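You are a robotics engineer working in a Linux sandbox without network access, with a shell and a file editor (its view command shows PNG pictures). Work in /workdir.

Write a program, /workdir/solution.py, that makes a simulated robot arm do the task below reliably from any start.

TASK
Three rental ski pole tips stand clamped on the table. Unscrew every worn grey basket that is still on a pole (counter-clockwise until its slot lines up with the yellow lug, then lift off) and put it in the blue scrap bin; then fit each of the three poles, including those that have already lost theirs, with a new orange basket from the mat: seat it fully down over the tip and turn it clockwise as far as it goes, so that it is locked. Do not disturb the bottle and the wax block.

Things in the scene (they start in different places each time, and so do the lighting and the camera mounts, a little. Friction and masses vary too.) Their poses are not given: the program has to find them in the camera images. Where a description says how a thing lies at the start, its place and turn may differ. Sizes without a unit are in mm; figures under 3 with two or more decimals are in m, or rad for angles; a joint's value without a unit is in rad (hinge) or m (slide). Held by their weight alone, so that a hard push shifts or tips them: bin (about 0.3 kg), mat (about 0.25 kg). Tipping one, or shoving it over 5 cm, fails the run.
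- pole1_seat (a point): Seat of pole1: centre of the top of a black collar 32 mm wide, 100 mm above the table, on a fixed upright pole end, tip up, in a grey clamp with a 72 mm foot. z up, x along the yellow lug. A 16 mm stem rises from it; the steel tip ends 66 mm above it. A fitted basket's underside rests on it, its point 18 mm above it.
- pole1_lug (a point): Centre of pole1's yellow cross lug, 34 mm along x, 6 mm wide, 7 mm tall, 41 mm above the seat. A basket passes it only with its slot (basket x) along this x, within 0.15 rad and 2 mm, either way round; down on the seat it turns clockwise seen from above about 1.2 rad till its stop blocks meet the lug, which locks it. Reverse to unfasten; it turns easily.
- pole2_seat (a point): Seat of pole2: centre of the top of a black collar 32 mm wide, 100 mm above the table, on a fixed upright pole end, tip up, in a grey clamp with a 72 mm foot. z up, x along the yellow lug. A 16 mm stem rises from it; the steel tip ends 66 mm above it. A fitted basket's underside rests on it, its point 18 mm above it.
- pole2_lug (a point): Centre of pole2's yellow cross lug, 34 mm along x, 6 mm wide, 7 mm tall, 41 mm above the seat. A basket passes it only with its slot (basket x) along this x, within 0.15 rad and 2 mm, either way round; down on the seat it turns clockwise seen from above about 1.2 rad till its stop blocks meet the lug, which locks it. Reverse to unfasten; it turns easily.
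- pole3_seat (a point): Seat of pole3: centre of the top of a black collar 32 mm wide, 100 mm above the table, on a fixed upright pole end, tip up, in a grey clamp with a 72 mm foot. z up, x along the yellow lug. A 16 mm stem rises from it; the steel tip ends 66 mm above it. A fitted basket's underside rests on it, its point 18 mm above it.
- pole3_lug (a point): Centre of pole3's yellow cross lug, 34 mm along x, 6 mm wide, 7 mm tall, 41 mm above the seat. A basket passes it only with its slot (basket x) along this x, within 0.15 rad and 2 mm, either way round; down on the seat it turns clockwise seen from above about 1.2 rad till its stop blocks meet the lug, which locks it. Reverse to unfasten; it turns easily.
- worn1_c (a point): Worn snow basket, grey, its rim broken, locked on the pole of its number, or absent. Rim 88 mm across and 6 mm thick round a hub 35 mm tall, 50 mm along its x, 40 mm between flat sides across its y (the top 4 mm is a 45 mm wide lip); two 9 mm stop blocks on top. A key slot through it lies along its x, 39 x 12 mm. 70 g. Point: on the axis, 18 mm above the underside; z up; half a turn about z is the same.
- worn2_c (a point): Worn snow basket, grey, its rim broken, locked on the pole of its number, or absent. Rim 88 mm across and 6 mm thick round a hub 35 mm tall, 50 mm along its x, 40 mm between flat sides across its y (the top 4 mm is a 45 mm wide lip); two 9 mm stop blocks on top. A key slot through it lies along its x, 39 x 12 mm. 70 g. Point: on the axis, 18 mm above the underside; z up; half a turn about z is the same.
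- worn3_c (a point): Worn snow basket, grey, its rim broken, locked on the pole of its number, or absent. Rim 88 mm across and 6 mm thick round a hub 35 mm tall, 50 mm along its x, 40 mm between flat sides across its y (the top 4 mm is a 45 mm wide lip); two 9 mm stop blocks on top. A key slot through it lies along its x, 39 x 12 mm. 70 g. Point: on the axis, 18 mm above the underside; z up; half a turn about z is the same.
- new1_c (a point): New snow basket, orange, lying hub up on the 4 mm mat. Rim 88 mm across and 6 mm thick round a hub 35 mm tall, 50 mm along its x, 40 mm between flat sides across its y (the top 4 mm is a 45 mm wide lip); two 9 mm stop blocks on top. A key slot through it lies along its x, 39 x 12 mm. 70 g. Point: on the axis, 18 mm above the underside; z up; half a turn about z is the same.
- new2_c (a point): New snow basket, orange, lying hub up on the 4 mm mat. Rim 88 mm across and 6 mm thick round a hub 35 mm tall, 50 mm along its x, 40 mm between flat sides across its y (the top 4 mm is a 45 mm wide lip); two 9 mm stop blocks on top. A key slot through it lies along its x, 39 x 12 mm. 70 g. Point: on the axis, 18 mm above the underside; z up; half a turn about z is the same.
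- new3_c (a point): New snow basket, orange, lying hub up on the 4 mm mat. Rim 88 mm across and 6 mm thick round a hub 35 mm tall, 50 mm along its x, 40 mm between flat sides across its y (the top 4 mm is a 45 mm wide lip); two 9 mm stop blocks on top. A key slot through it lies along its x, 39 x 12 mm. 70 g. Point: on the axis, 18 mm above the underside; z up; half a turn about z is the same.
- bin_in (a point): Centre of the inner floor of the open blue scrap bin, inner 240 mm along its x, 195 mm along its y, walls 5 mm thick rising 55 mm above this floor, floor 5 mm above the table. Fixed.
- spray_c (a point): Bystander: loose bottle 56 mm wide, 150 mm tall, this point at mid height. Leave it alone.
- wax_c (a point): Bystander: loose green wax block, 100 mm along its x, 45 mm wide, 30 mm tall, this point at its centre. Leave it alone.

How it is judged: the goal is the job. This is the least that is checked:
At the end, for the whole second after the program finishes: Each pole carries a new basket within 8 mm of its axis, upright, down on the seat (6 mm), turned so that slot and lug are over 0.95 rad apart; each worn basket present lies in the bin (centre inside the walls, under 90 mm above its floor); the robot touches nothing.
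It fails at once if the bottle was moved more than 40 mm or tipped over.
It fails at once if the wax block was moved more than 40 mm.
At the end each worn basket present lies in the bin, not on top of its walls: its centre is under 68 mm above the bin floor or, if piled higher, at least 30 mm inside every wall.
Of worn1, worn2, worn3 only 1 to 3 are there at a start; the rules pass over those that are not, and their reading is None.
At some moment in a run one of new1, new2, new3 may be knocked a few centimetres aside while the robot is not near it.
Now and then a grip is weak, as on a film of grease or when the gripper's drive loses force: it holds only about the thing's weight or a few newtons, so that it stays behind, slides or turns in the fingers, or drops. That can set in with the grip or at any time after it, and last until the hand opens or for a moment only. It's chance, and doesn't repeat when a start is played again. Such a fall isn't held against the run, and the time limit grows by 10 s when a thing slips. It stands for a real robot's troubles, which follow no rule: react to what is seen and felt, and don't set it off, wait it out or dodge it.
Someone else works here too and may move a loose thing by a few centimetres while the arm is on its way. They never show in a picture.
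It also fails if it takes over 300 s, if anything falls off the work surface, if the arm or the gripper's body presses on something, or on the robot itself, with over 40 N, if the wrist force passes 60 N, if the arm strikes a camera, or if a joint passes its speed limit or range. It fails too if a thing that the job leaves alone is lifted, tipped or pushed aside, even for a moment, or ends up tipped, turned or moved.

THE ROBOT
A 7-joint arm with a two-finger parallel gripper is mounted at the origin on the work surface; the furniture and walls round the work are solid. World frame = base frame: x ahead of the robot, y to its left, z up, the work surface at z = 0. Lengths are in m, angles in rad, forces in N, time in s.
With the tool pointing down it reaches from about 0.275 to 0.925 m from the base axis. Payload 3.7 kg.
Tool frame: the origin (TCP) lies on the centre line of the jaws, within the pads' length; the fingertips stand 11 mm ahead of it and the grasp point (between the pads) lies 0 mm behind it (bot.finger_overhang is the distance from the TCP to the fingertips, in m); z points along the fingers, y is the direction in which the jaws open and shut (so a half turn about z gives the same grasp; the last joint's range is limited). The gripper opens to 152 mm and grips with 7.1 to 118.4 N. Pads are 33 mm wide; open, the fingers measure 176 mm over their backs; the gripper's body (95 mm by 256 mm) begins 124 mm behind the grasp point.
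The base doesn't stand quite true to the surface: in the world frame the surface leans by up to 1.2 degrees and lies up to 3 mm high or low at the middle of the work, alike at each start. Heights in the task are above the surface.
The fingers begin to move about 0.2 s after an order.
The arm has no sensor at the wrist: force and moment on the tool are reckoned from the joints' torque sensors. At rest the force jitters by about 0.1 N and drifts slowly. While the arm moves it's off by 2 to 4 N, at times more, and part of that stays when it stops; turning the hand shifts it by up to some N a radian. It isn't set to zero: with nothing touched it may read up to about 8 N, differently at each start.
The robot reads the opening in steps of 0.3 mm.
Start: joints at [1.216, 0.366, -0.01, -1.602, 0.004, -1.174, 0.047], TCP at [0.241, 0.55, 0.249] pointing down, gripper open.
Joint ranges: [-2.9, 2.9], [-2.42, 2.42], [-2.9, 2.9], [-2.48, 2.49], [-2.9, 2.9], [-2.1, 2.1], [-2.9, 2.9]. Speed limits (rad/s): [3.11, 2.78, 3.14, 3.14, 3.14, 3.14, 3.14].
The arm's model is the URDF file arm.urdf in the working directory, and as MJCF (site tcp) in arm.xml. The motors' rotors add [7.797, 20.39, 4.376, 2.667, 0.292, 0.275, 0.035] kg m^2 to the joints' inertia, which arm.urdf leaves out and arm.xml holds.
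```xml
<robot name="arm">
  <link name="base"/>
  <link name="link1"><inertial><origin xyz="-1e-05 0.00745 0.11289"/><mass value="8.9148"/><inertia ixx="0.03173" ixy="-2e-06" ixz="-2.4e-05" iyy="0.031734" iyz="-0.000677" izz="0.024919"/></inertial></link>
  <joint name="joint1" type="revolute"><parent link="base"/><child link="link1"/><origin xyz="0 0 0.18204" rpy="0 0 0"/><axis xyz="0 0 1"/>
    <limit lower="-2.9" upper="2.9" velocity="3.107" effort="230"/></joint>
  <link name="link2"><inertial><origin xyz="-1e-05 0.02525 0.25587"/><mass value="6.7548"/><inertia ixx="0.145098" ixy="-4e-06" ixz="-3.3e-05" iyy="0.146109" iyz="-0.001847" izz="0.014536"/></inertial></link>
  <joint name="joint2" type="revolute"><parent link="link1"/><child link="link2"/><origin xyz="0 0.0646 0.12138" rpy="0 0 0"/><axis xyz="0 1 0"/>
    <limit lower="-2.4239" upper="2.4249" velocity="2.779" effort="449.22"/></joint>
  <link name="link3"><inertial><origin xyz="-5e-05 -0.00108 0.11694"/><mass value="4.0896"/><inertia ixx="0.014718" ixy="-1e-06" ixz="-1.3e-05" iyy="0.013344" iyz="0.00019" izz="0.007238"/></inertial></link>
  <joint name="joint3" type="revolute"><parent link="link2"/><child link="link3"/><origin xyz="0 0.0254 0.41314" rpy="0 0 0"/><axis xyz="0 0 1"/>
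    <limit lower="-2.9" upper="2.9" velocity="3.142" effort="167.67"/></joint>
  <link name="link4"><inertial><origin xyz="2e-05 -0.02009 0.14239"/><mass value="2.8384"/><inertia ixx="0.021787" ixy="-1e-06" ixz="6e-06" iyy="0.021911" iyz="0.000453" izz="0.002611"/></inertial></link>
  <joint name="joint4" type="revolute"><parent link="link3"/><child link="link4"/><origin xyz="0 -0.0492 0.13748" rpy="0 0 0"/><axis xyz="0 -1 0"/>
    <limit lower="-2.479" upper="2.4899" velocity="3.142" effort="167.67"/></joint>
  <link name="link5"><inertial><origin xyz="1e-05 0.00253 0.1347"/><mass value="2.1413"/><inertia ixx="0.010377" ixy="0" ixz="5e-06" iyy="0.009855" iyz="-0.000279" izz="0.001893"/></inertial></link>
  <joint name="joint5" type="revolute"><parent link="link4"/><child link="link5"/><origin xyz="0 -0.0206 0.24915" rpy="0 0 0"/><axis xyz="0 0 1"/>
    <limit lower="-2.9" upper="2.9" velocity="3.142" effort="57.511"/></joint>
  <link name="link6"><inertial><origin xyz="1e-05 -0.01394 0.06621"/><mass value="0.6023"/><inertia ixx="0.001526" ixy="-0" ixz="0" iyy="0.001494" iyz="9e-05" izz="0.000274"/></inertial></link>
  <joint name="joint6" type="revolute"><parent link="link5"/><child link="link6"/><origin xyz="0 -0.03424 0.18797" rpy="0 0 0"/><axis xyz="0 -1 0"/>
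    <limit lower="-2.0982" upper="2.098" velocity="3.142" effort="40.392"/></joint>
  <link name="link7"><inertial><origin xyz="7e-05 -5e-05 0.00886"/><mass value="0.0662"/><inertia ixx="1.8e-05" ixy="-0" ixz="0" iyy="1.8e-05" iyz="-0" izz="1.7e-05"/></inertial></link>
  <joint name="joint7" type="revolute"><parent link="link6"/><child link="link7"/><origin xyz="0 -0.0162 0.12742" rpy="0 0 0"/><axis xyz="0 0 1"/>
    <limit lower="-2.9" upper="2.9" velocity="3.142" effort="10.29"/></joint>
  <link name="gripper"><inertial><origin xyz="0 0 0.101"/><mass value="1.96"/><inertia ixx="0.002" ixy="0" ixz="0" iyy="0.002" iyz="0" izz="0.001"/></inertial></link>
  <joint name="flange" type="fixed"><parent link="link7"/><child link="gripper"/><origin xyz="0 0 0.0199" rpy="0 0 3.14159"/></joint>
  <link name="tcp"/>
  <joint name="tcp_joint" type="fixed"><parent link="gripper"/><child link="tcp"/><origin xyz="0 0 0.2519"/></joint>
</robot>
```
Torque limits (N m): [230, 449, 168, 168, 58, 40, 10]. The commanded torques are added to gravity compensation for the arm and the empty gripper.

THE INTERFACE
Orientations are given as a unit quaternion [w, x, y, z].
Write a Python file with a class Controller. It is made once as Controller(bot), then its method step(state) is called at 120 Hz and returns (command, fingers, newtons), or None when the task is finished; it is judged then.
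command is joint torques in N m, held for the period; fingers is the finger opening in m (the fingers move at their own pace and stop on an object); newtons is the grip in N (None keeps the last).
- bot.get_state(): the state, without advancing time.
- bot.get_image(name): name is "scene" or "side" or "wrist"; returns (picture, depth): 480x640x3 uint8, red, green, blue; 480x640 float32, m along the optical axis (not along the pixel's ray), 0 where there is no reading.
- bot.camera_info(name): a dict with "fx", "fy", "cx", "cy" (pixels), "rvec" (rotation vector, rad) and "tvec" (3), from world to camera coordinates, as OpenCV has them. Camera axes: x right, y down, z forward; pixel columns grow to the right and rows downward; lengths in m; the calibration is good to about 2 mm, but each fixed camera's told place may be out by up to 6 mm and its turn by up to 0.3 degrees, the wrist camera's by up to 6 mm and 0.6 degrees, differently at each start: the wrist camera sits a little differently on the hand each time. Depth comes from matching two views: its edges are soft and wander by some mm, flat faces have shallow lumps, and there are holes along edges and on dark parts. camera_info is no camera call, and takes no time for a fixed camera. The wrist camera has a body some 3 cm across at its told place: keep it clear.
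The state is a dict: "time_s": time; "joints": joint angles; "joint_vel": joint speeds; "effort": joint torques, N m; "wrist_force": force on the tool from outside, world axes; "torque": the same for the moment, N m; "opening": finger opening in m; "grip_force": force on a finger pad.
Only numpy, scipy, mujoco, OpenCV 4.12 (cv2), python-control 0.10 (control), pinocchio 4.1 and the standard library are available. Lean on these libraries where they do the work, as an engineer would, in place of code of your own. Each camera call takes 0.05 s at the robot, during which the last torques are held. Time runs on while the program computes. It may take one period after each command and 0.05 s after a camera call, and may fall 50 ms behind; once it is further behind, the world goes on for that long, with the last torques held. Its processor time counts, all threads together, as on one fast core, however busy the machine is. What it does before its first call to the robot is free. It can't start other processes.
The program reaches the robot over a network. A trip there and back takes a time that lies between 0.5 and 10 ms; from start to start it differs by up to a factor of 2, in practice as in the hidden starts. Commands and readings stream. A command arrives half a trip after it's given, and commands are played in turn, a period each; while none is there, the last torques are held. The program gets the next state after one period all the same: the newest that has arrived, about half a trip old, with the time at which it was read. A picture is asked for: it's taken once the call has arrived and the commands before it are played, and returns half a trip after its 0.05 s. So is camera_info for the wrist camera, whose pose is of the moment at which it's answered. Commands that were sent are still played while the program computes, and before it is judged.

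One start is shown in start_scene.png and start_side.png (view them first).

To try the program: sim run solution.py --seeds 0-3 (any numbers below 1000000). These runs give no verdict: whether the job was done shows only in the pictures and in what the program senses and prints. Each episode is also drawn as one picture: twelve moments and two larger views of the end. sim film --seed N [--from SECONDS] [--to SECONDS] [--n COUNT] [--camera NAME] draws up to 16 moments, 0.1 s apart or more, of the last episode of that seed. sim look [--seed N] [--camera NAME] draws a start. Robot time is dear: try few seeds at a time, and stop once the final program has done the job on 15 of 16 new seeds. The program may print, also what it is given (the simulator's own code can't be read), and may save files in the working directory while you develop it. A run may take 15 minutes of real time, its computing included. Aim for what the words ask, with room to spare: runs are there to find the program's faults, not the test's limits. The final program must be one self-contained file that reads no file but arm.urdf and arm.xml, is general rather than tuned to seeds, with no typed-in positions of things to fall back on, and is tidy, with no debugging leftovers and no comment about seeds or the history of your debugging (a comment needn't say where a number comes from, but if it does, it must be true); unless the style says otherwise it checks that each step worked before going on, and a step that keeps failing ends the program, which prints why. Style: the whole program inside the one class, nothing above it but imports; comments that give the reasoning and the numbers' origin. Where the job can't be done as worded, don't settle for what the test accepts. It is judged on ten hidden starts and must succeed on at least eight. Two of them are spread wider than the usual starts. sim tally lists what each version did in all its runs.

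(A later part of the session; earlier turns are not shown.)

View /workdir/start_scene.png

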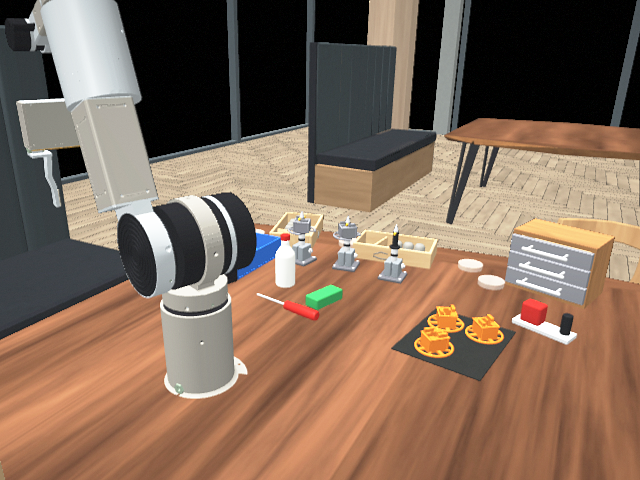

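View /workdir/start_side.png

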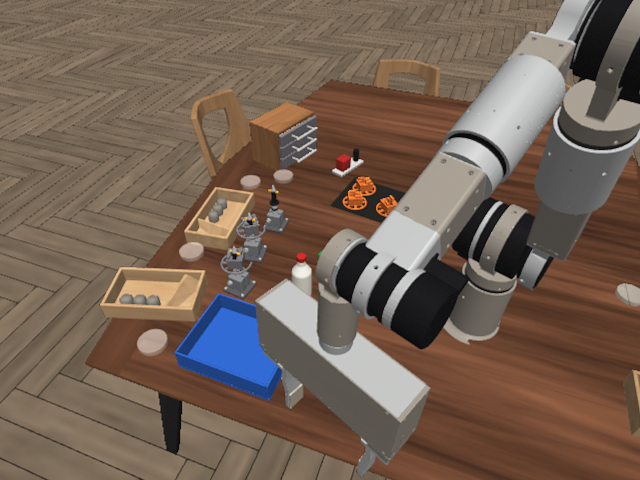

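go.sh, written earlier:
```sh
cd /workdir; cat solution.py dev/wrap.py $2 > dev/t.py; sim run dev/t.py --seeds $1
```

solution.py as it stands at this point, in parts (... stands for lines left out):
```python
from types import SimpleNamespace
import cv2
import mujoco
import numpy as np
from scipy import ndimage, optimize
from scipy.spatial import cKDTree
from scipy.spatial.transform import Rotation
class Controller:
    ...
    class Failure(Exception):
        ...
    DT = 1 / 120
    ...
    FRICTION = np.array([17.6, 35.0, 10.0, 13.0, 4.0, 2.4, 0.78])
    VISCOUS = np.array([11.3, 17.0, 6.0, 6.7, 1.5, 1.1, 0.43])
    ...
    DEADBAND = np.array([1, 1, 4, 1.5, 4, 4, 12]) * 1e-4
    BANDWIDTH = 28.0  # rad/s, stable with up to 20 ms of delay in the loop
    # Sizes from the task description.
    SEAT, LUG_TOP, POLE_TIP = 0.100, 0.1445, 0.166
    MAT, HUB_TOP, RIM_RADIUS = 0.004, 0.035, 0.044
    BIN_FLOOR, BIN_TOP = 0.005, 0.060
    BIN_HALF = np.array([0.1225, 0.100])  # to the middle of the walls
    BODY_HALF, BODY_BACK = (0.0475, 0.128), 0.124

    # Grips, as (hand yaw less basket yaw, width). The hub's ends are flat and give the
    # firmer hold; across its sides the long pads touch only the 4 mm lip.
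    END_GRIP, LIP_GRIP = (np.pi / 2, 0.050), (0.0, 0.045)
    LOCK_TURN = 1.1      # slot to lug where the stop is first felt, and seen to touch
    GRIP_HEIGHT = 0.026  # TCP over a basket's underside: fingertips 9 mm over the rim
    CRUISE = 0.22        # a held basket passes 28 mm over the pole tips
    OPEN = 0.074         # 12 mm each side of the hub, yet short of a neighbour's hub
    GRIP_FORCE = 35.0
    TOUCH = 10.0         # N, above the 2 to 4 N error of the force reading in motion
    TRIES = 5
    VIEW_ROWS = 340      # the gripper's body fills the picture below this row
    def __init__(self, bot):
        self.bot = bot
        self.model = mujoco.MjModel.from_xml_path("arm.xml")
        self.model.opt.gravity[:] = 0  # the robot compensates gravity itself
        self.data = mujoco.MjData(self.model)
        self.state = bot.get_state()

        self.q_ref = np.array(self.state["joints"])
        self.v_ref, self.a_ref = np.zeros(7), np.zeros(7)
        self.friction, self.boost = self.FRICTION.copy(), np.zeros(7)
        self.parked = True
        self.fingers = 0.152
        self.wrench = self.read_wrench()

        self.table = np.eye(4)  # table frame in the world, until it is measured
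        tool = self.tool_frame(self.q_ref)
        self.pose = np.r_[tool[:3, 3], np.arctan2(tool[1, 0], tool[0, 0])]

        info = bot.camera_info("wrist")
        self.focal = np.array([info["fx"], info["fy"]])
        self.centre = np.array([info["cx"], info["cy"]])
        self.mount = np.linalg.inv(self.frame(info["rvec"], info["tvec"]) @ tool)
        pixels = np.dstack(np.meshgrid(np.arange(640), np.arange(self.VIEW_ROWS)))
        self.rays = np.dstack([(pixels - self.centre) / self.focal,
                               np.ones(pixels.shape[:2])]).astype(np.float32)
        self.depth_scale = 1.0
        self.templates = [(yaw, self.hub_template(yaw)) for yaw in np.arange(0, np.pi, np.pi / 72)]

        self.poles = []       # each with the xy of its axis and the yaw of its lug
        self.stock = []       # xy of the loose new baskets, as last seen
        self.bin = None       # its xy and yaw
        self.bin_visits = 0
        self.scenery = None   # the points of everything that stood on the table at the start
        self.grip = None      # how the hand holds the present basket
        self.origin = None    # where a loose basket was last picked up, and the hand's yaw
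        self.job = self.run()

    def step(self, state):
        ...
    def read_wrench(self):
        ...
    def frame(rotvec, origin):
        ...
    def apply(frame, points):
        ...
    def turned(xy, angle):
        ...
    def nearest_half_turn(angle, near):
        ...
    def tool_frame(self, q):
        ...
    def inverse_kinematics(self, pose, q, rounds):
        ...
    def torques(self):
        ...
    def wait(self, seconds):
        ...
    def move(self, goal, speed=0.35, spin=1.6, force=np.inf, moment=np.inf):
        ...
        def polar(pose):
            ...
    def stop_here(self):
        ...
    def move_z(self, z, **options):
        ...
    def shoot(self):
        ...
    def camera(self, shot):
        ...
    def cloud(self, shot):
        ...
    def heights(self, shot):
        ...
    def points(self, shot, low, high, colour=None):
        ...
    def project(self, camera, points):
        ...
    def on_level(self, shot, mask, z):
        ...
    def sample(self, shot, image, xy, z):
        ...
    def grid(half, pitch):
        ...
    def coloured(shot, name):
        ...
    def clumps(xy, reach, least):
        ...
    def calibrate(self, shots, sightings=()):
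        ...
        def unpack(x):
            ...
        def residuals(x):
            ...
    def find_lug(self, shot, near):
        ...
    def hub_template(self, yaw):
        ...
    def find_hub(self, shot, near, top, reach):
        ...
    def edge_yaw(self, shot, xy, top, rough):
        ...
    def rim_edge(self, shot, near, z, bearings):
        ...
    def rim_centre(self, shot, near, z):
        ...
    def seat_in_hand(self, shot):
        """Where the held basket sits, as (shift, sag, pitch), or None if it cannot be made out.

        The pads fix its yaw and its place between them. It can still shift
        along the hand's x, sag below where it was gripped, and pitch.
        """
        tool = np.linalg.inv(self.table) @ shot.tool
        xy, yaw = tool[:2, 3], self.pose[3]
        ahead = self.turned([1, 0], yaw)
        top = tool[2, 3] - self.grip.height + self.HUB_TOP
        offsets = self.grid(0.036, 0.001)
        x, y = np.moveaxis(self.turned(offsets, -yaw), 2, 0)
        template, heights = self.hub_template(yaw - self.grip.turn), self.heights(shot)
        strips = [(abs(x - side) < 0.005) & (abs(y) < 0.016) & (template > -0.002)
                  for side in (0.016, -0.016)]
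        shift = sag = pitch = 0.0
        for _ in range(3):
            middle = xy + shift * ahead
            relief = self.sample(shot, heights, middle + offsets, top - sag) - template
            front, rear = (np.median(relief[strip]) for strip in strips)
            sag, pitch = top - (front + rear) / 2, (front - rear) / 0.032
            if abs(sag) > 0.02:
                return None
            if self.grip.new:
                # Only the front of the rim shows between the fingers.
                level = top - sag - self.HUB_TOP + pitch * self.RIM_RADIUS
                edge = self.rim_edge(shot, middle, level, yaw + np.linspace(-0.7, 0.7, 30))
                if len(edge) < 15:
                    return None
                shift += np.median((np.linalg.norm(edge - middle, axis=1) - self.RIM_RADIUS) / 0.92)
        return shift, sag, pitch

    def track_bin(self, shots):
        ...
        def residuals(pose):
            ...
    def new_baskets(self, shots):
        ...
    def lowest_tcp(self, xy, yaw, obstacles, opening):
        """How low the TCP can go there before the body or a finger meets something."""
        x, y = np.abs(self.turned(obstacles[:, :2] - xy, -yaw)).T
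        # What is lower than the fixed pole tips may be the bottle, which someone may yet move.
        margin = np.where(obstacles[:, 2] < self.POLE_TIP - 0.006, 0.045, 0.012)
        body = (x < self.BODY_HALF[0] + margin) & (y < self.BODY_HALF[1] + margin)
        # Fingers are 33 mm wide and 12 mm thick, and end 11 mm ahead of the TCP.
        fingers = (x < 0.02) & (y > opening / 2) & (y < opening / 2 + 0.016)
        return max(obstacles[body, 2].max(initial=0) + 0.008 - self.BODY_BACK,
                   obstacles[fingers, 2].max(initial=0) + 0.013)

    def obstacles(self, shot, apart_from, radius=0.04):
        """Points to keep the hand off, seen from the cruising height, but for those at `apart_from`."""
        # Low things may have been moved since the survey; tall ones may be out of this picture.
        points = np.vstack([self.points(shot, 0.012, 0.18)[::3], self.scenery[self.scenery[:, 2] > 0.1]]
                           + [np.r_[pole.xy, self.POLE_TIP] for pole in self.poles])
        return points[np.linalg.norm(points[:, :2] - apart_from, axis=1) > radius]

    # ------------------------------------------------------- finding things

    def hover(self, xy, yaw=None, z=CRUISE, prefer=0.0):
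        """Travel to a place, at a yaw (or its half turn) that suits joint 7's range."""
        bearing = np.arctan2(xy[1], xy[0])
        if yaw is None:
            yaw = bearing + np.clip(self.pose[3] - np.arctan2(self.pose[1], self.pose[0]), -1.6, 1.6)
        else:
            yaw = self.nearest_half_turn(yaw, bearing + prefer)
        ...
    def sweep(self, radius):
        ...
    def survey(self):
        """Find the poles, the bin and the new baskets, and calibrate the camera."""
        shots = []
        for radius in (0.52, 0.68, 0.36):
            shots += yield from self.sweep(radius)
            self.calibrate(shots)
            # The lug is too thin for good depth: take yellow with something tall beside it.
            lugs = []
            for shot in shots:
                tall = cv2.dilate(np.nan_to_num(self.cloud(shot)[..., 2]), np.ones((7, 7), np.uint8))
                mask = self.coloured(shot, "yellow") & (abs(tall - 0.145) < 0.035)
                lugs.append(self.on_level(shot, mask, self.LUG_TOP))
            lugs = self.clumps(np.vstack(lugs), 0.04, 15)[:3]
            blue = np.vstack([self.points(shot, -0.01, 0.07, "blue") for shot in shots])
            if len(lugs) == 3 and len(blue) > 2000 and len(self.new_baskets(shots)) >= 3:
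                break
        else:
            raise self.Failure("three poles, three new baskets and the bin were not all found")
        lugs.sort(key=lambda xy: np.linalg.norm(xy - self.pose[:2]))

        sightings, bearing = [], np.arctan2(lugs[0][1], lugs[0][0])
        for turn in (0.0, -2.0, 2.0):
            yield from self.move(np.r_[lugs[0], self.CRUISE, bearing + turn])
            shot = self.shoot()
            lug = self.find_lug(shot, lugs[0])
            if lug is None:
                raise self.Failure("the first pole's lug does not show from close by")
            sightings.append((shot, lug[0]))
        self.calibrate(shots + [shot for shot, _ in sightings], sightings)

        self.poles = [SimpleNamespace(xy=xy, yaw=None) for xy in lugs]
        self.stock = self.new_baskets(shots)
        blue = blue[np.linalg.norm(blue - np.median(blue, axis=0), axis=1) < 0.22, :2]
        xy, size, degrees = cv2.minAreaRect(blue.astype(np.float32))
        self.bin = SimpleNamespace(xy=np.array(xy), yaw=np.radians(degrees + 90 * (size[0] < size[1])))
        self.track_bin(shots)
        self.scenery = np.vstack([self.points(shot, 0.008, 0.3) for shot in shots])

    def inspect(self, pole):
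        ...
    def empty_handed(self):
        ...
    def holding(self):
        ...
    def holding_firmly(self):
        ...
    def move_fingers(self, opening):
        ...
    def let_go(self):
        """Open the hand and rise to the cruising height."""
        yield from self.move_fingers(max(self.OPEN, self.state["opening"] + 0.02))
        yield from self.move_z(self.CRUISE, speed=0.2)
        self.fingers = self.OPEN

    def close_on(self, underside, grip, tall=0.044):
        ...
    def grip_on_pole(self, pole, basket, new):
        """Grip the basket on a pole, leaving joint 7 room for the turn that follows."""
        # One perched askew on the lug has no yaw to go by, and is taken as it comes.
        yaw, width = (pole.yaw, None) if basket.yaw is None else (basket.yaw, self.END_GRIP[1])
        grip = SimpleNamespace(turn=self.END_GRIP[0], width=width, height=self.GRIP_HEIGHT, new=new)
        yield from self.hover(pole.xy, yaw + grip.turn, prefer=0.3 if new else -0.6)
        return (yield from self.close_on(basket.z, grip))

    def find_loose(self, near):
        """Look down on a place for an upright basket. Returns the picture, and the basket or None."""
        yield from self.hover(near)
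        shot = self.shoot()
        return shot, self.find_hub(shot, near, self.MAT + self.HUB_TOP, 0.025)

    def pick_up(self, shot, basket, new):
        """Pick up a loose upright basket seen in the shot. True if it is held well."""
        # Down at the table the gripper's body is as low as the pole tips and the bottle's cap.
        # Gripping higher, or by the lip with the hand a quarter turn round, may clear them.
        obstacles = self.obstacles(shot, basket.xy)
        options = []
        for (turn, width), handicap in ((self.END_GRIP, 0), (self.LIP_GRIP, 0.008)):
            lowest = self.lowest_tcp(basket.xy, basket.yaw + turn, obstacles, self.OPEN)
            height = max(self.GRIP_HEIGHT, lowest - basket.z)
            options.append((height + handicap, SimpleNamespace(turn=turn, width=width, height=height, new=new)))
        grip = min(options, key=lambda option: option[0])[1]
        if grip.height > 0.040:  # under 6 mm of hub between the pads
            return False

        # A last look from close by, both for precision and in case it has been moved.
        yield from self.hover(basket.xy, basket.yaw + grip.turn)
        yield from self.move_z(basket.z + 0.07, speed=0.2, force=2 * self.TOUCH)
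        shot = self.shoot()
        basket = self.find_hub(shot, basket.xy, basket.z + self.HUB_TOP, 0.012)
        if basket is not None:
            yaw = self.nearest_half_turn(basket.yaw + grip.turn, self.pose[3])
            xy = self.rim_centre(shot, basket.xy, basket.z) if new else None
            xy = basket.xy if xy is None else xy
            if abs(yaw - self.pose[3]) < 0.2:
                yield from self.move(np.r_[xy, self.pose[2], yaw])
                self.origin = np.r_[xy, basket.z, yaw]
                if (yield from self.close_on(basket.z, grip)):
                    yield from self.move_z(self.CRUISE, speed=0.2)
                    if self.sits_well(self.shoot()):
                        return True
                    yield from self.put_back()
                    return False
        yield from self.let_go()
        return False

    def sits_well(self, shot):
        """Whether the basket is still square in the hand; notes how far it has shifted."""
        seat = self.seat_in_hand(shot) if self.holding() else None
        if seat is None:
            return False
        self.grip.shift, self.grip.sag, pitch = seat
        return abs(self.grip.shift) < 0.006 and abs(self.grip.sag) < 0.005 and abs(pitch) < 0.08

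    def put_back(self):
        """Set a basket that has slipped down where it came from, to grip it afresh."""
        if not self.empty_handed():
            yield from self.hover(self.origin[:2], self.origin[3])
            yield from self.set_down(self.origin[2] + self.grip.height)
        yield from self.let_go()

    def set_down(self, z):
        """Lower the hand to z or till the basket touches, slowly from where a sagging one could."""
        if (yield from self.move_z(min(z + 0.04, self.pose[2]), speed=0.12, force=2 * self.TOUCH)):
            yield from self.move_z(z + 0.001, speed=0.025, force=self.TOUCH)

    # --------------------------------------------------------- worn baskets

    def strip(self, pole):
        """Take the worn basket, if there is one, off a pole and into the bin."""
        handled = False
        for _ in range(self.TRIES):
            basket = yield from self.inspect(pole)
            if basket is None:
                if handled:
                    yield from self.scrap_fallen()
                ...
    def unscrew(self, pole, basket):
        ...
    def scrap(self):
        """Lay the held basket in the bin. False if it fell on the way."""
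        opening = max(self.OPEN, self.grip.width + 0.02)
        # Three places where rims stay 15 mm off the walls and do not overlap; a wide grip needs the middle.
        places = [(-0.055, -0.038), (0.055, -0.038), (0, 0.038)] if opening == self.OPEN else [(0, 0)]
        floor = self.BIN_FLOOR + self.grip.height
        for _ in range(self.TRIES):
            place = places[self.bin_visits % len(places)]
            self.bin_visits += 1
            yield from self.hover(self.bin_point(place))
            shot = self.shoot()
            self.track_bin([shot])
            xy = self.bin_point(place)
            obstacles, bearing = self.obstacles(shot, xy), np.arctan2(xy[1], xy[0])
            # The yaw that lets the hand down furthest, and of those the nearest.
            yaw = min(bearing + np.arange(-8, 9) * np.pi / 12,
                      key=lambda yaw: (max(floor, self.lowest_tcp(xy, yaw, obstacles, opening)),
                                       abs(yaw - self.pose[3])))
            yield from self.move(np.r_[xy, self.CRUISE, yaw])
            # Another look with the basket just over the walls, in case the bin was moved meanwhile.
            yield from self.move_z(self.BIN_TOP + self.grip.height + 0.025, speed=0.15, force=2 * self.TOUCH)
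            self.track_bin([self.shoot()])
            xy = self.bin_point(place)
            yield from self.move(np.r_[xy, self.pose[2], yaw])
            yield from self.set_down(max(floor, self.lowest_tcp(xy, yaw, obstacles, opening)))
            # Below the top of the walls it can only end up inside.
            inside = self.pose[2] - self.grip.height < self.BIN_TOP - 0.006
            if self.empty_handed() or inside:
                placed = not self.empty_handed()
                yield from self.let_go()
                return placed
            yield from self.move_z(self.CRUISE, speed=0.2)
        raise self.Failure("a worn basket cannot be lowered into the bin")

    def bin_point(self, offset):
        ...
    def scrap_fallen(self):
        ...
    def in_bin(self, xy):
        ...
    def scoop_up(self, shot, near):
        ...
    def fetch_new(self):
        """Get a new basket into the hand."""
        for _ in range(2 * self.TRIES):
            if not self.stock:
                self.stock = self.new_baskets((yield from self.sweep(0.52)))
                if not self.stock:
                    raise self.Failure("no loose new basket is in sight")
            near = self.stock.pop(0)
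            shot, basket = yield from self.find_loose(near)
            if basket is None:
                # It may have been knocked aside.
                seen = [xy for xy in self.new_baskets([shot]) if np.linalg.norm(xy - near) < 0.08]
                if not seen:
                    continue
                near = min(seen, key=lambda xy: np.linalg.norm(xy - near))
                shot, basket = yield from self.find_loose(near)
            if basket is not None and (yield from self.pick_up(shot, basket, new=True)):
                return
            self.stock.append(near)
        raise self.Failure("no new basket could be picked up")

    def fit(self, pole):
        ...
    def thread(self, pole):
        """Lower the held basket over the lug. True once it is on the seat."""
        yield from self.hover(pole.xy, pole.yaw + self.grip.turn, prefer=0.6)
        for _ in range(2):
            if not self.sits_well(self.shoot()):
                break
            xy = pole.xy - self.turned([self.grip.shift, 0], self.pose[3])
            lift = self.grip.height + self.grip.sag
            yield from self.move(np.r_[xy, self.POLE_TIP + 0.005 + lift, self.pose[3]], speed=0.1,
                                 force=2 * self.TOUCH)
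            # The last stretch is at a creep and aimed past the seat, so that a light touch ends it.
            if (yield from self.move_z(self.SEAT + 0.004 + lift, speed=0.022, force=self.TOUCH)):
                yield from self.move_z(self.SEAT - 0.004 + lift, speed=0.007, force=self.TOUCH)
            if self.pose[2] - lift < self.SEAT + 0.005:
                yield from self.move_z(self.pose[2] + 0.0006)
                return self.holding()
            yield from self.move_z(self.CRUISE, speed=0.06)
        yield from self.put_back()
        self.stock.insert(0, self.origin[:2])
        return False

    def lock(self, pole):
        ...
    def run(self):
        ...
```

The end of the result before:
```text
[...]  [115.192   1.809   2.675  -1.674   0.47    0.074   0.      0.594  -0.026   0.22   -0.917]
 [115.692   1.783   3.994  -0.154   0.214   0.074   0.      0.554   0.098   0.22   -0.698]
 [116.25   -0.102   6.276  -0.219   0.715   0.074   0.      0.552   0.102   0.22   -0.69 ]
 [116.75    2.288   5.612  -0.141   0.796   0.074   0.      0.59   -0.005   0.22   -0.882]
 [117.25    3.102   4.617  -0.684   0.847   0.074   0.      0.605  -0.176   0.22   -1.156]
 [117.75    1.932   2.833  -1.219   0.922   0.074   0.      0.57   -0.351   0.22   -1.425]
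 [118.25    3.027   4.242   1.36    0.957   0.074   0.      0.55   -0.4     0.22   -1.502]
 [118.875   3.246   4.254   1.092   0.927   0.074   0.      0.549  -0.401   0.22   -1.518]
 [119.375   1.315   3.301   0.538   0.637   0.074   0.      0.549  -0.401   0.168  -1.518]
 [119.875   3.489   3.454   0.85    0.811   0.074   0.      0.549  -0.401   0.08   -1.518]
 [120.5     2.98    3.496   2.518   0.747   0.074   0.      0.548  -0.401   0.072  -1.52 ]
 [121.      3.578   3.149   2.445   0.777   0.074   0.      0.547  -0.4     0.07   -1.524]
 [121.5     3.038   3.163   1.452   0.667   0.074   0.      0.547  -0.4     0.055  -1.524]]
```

```bash
cd /workdir; rm dev/old/*.pkl; python - <<'E'
exec(open('dev/ed.py').read())
between("    def obstacles(","    # ------------------------------------------------------- finding",'''    def obstacles(self, shot, apart_from, radius=0.04):
        """Points to keep the hand off, seen from the cruising height, but for those at `apart_from`."""
        # Low things may have been moved since the survey; tall ones may be out of this picture.
        points = np.vstack([self.points(shot, 0.012, 0.18)[::3], self.scenery[self.scenery[:, 2] > 0.1]])
        # Above its lug a pole is a thin cone that the depth smears out, so its tip stands for it.
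        for pole in self.poles:
            cone = (np.linalg.norm(points[:, :2] - pole.xy, axis=1) < 0.05) & (points[:, 2] > self.LUG_TOP)
            points = np.vstack([points[~cone], np.r_[pole.xy, self.POLE_TIP]])
        return points[np.linalg.norm(points[:, :2] - apart_from, axis=1) > radius]

''')
rep("""        # What is lower than the fixed pole tips may be the bottle, which someone may yet move.
        margin = np.where(obstacles[:, 2] < self.POLE_TIP - 0.006, 0.045, 0.012)""","""        # Something about 150 mm tall may be the bottle, which someone may yet move.
        margin = np.where(abs(obstacles[:, 2] - 0.15) < 0.005, 0.045, 0.012)""")
rep("""    # Grips, as (hand yaw less basket yaw, width). The hub's ends are flat and give the
    # firmer hold; across its sides the long pads touch only the 4 mm lip.
""","""    # Grips, as (hand yaw less basket yaw, width). The hub's flat ends give a square hold. Across
    # its sides the long pads touch only the lip and it rolls: good for carrying, not for fitting.
""")
between("    def pick_up(","    def set_down(",'''    def pick_up(self, shot, basket, new):
        """Pick up a loose upright basket seen in the shot. True if it is in the hand."""
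        # Down at the table the gripper's body is as low as the pole tips and the bottle's cap.
        # Gripping higher, or else by the lip with the hand a quarter turn round, may clear them.
        obstacles = self.obstacles(shot, basket.xy)
        for turn, width in (self.END_GRIP, self.LIP_GRIP):
            lowest = self.lowest_tcp(basket.xy, basket.yaw + turn, obstacles, self.OPEN)
            grip = SimpleNamespace(turn=turn, width=width, height=max(self.GRIP_HEIGHT, lowest - basket.z))
            if grip.height < 0.038:  # at least 8 mm of the hub between the pads
                break
        else:
            return False

        # A last look from close by, both for precision and in case it has been moved.
        yield from self.hover(basket.xy, basket.yaw + grip.turn)
        yield from self.move_z(basket.z + 0.07, speed=0.2, force=2 * self.TOUCH)
        shot = self.shoot()
        basket = self.find_hub(shot, basket.xy, basket.z + self.HUB_TOP, 0.012)
        if basket is not None:
            yaw = self.nearest_half_turn(basket.yaw + grip.turn, self.pose[3])
            xy = self.rim_centre(shot, basket.xy, basket.z) if new else None
            if abs(yaw - self.pose[3]) < 0.2:
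                yield from self.move(np.r_[basket.xy if xy is None else xy, self.pose[2], yaw])
                if (yield from self.close_on(basket.z, grip)):
                    yield from self.move_z(self.CRUISE, speed=0.2)
                    if not self.empty_handed():
                        return True
        yield from self.let_go()
        return False

    def sits_well(self, shot):
        """Whether the new basket is square in the hand; notes how far it has shifted."""
        if self.grip.width != self.END_GRIP[1] or not self.holding():
            return False
        seat = self.seat_in_hand(shot)
        if seat is None:
            return False
        self.grip.shift, self.grip.sag, pitch = seat
        return abs(self.grip.shift) < 0.006 and abs(self.grip.sag) < 0.005 and abs(pitch) < 0.08

    def put_back(self):
        """Set a badly held new basket on a free place of the mat, to be gripped afresh."""
        shot = self.shoot()
        others = self.stock + self.new_baskets([shot])

        def crowding(xy):
            room = min([0.095] + [np.linalg.norm(xy - other) for other in others])
            return -room, np.linalg.norm(xy - self.pose[:2])

        xy = min(self.homes, key=crowding)
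        if not self.empty_handed():
            # Turned so that there is room for the hand both now and for the next grip.
            obstacles, floor = self.obstacles(shot, xy), self.MAT + self.grip.height
            yaw = self.roomiest_yaw(xy, floor, obstacles, self.OPEN, (0, self.END_GRIP[0] - self.grip.turn))
            yield from self.move(np.r_[xy, self.CRUISE, yaw])
            yield from self.set_down(max(floor, self.lowest_tcp(xy, yaw, obstacles, self.OPEN)))
        yield from self.let_go()
        self.stock.insert(0, xy)

''')
rep("    def obstacles(",'''    def roomiest_yaw(self, xy, floor, obstacles, opening, turns=(0,)):
        """The hand yaw that gets closest to `floor` at all the `turns` from it; of equals the nearest."""
        def cost(yaw):
            lowest = max(self.lowest_tcp(xy, yaw + turn, obstacles, opening) for turn in turns)
            return max(floor, lowest), abs(yaw - self.pose[3])

        return min(np.arctan2(xy[1], xy[0]) + np.arange(-8, 9) * np.pi / 12, key=cost)

    def obstacles(''')
between("            obstacles, bearing = self.obstacles(shot, xy)","            yield from self.move(np.r_[xy, self.CRUISE, yaw])\n            # Another","""            obstacles = self.obstacles(shot, xy)
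            yaw = self.roomiest_yaw(xy, floor, obstacles, opening)
""")
rep("        self.origin = None    # where a loose basket was last picked up, and the hand's yaw\n","")
rep("        self.bin = None ","        self.homes = []       # where on the mat they lay at the start\n        self.bin = None ")
rep("        self.stock = self.new_baskets(shots)\n","        self.homes = self.new_baskets(shots)[:3]\n        self.stock = list(self.homes)\n")
rep("height=self.GRIP_HEIGHT, new=new)","height=self.GRIP_HEIGHT)")
between("            if self.grip.new:","        return shift, sag, pitch","""            # Only the front of the rim shows between the fingers.
            level = top - sag - self.HUB_TOP + pitch * self.RIM_RADIUS
            bearings = np.linspace(-0.7, 0.7, 30)
            edge = self.rim_edge(shot, middle, level, yaw + bearings)
            if len(edge) < 15:
                return None
            excess = np.median(np.linalg.norm(edge - middle, axis=1)) - self.RIM_RADIUS
            shift += excess / np.cos(bearings).mean()
""")
rep("Where the held basket sits","Where the held new basket sits")
rep("""        yield from self.move_fingers(max(self.OPEN, self.state["opening"] + 0.02))
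        yield from self.move_z(self.CRUISE, speed=0.2)
""","""        if self.fingers == 0:
            yield from self.move_fingers(max(self.OPEN, self.state["opening"] + 0.02))
        if self.pose[2] < self.CRUISE - 0.001:
            yield from self.move_z(self.CRUISE, speed=0.2)
""")
rep("""            if basket is not None and (yield from self.pick_up(shot, basket, new=True)):
                return
            self.stock.append(near)
""","""            if basket is None or not (yield from self.pick_up(shot, basket, new=True)):
                self.stock.append(near)
            elif self.sits_well(self.shoot()):
                return
            else:
                yield from self.put_back()
""")
rep("np.linalg.norm(xy - near) < 0.08]","np.linalg.norm(xy - near) < 0.12]")
rep("        self.stock.insert(0, self.origin[:2])\n","")
save()
E
cat > dev/inj_lip.py <<'E'
_lt=_C.lowest_tcp; _n=[0]
def _pu(s,shot,b,new):
    _n[0]+=1
    if _n[0]==1 and new:
        s.say('INJ block end grip'); e=b.yaw+np.pi/2; s.lowest_tcp=lambda xy,y,o,op: .06 if abs(y-e)<1e-6 else _lt(s,xy,y,o,op)
    r=yield from _C.pick_up(s,shot,b,new); s.say('pick_up',r,s.grip,s.state['opening']); return r
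Controller.pick_up=_pu
E
bash dev/go.sh 12 dev/inj_lip.py; tail -n +28 dev/runs/*.txt | cut -c1-150; mv dev/runs/* dev/old
```

```text
seed 12: ran (115.82 s, 1.06 s of it while the program computed)
  peaks (forces smoothed over 0.04 s; joint_speed as a share of its limit): {'wrist_N': 17.53, 'joint_speed': 0.55}; upsets: ['new1 knocked at 16.7 s']
  printed:
    dev/runs/220829_656
seed 12 drawn, picture: /workdir/pics/film_18_12.png
1 run
37.5 #13 INJ block end grip
41.0 #14   find_hub {xy=[ 0.5525 -0.4014] z=0.0025 yaw=1.6406}
41.0 #14   rim_centre [ 0.55   -0.4005]
44.0 #14 close_on True open 0.0444 gf 34.9997 {turn=0.0000 width=0.0450 height=0.0260}
45.6 #14 pick_up True {turn=0.0000 width=0.0450 height=0.0260} 0.0444
45.6 #16   new_baskets ([ 0.3401 -0.3565],[ 0.4041 -0.4902])
50.4 #16   guard at [ 0.4605 -0.4098  0.0321 -0.9898] goal [ 0.4607 -0.4096  0.031  -0.9886] {'speed': 0.025, 'force': 10.0}
52.8 #16 put_back None
53.2 #17   find_hub {xy=[ 0.4597 -0.4106] z=0.0034 yaw=2.1488}
56.2 #18   find_hub {xy=[ 0.4587 -0.4116] z=0.0039 yaw=2.1532}
56.2 #18   rim_centre [ 0.4586 -0.4113]
59.2 #18 close_on True open 0.0499 gf 34.9809 {turn=1.5708 width=0.0500 height=0.0260}
60.8 #18 pick_up True {turn=1.5708 width=0.0500 height=0.0260} 0.0499
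60.8 #19   seat_in_hand (0.0001,-0.0002,-0.0096)
62.2 #20   seat_in_hand (-0.0000,-0.0002,-0.0035)
67.1 #20   guard at [ 0.5291 -0.2444  0.1259  1.0905] goal [ 0.5293 -0.244   0.1218  1.0919] {'speed': 0.007, 'force': 10.0}
67.5 #20 thread True [ 0.5291 -0.2444  0.1265  1.0905]
69.7 #20   guard at [ 0.5292 -0.2444  0.1264 -0.0564] goal [ 0.5291 -0.2444  0.1265 -0.2481] {'spin': 0.25, 'force': 25, 'moment': 0.4}
69.7 #20 lock True [ 0.5292 -0.2444  0.1264 -0.0564]
71.8 #21   find_hub {xy=[ 0.5293 -0.245 ] z=0.1000 yaw=1.5614}
71.8 #21 inspect {xy=[ 0.5293 -0.245 ] z=0.1000 yaw=1.5614}
71.8 #21 fit None
73.4 #22   find_hub {xy=[ 0.4024 -0.4903] z=0.0034 yaw=2.4794}
76.6 #23   find_hub {xy=[ 0.4024 -0.4893] z=0.0041 yaw=2.4797}
76.6 #23   rim_centre [ 0.4022 -0.4894]
79.6 #23 close_on True open 0.0499 gf 34.9690 {turn=1.5708 width=0.0500 height=0.0260}
81.2 #23 pick_up True {turn=1.5708 width=0.0500 height=0.0260} 0.0499
81.2 #24   seat_in_hand (-0.0005,-0.0000,-0.0120)
83.8 #25   seat_in_hand (-0.0007,-0.0000,-0.0127)
88.7 #25   guard at [0.6538 0.0234 0.126  1.5647] goal [0.6538 0.0238 0.122  1.5664] {'speed': 0.007, 'force': 10.0}
89.1 #25 thread True [0.6538 0.0234 0.1266 1.5647]
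91.2 #25   guard at [0.6538 0.0232 0.1265 0.4455] goal [0.6538 0.0234 0.1266 0.2264] {'spin': 0.25, 'force': 25, 'moment': 0.4}
91.2 #25 lock True [0.6538 0.0232 0.1265 0.4455]
93.2 #26   find_hub {xy=[0.6538 0.0232] z=0.1000 yaw=2.0436}
93.2 #26 inspect {xy=[0.6538 0.0232] z=0.1000 yaw=2.0436}
93.2 #26 fit None
95.5 #27   find_hub {xy=[ 0.3388 -0.3542] z=0.0035 yaw=1.8307}
97.9 #28   find_hub {xy=[ 0.3388 -0.3542] z=0.0040 yaw=1.8271}
97.9 #28   rim_centre [ 0.3384 -0.3537]
100.8 #28 close_on True open 0.0499 gf 34.9776 {turn=1.5708 width=0.0500 height=0.0260}
102.5 #28 pick_up True {turn=1.5708 width=0.0500 height=0.0260} 0.0499
102.5 #29   seat_in_hand (-0.0000,-0.0001,-0.0066)
104.8 #30   seat_in_hand (-0.0002,-0.0001,-0.0080)
109.7 #30   guard at [0.5513 0.1049 0.1259 1.4927] goal [0.5512 0.1051 0.1219 1.4953] {'speed': 0.007, 'force': 10.0}
110.1 #30 thread True [0.5513 0.1049 0.1265 1.4927]
112.3 #30   guard at [0.5513 0.1046 0.1265 0.338 ] goal [0.5513 0.1049 0.1265 0.1553] {'spin': 0.25, 'force': 25, 'moment': 0.4}
112.3 #30 lock True [0.5513 0.1046 0.1265 0.338 ]
114.4 #31   find_hub {xy=[0.5512 0.1039] z=0.0999 yaw=1.9645}
114.4 #31 inspect {xy=[0.5512 0.1039] z=0.0999 yaw=1.9645}
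114.4 #31 fit None
114.4 #31 END [17.8753 37.3917 10.     13.5643  4.      2.5508  0.8293]
```

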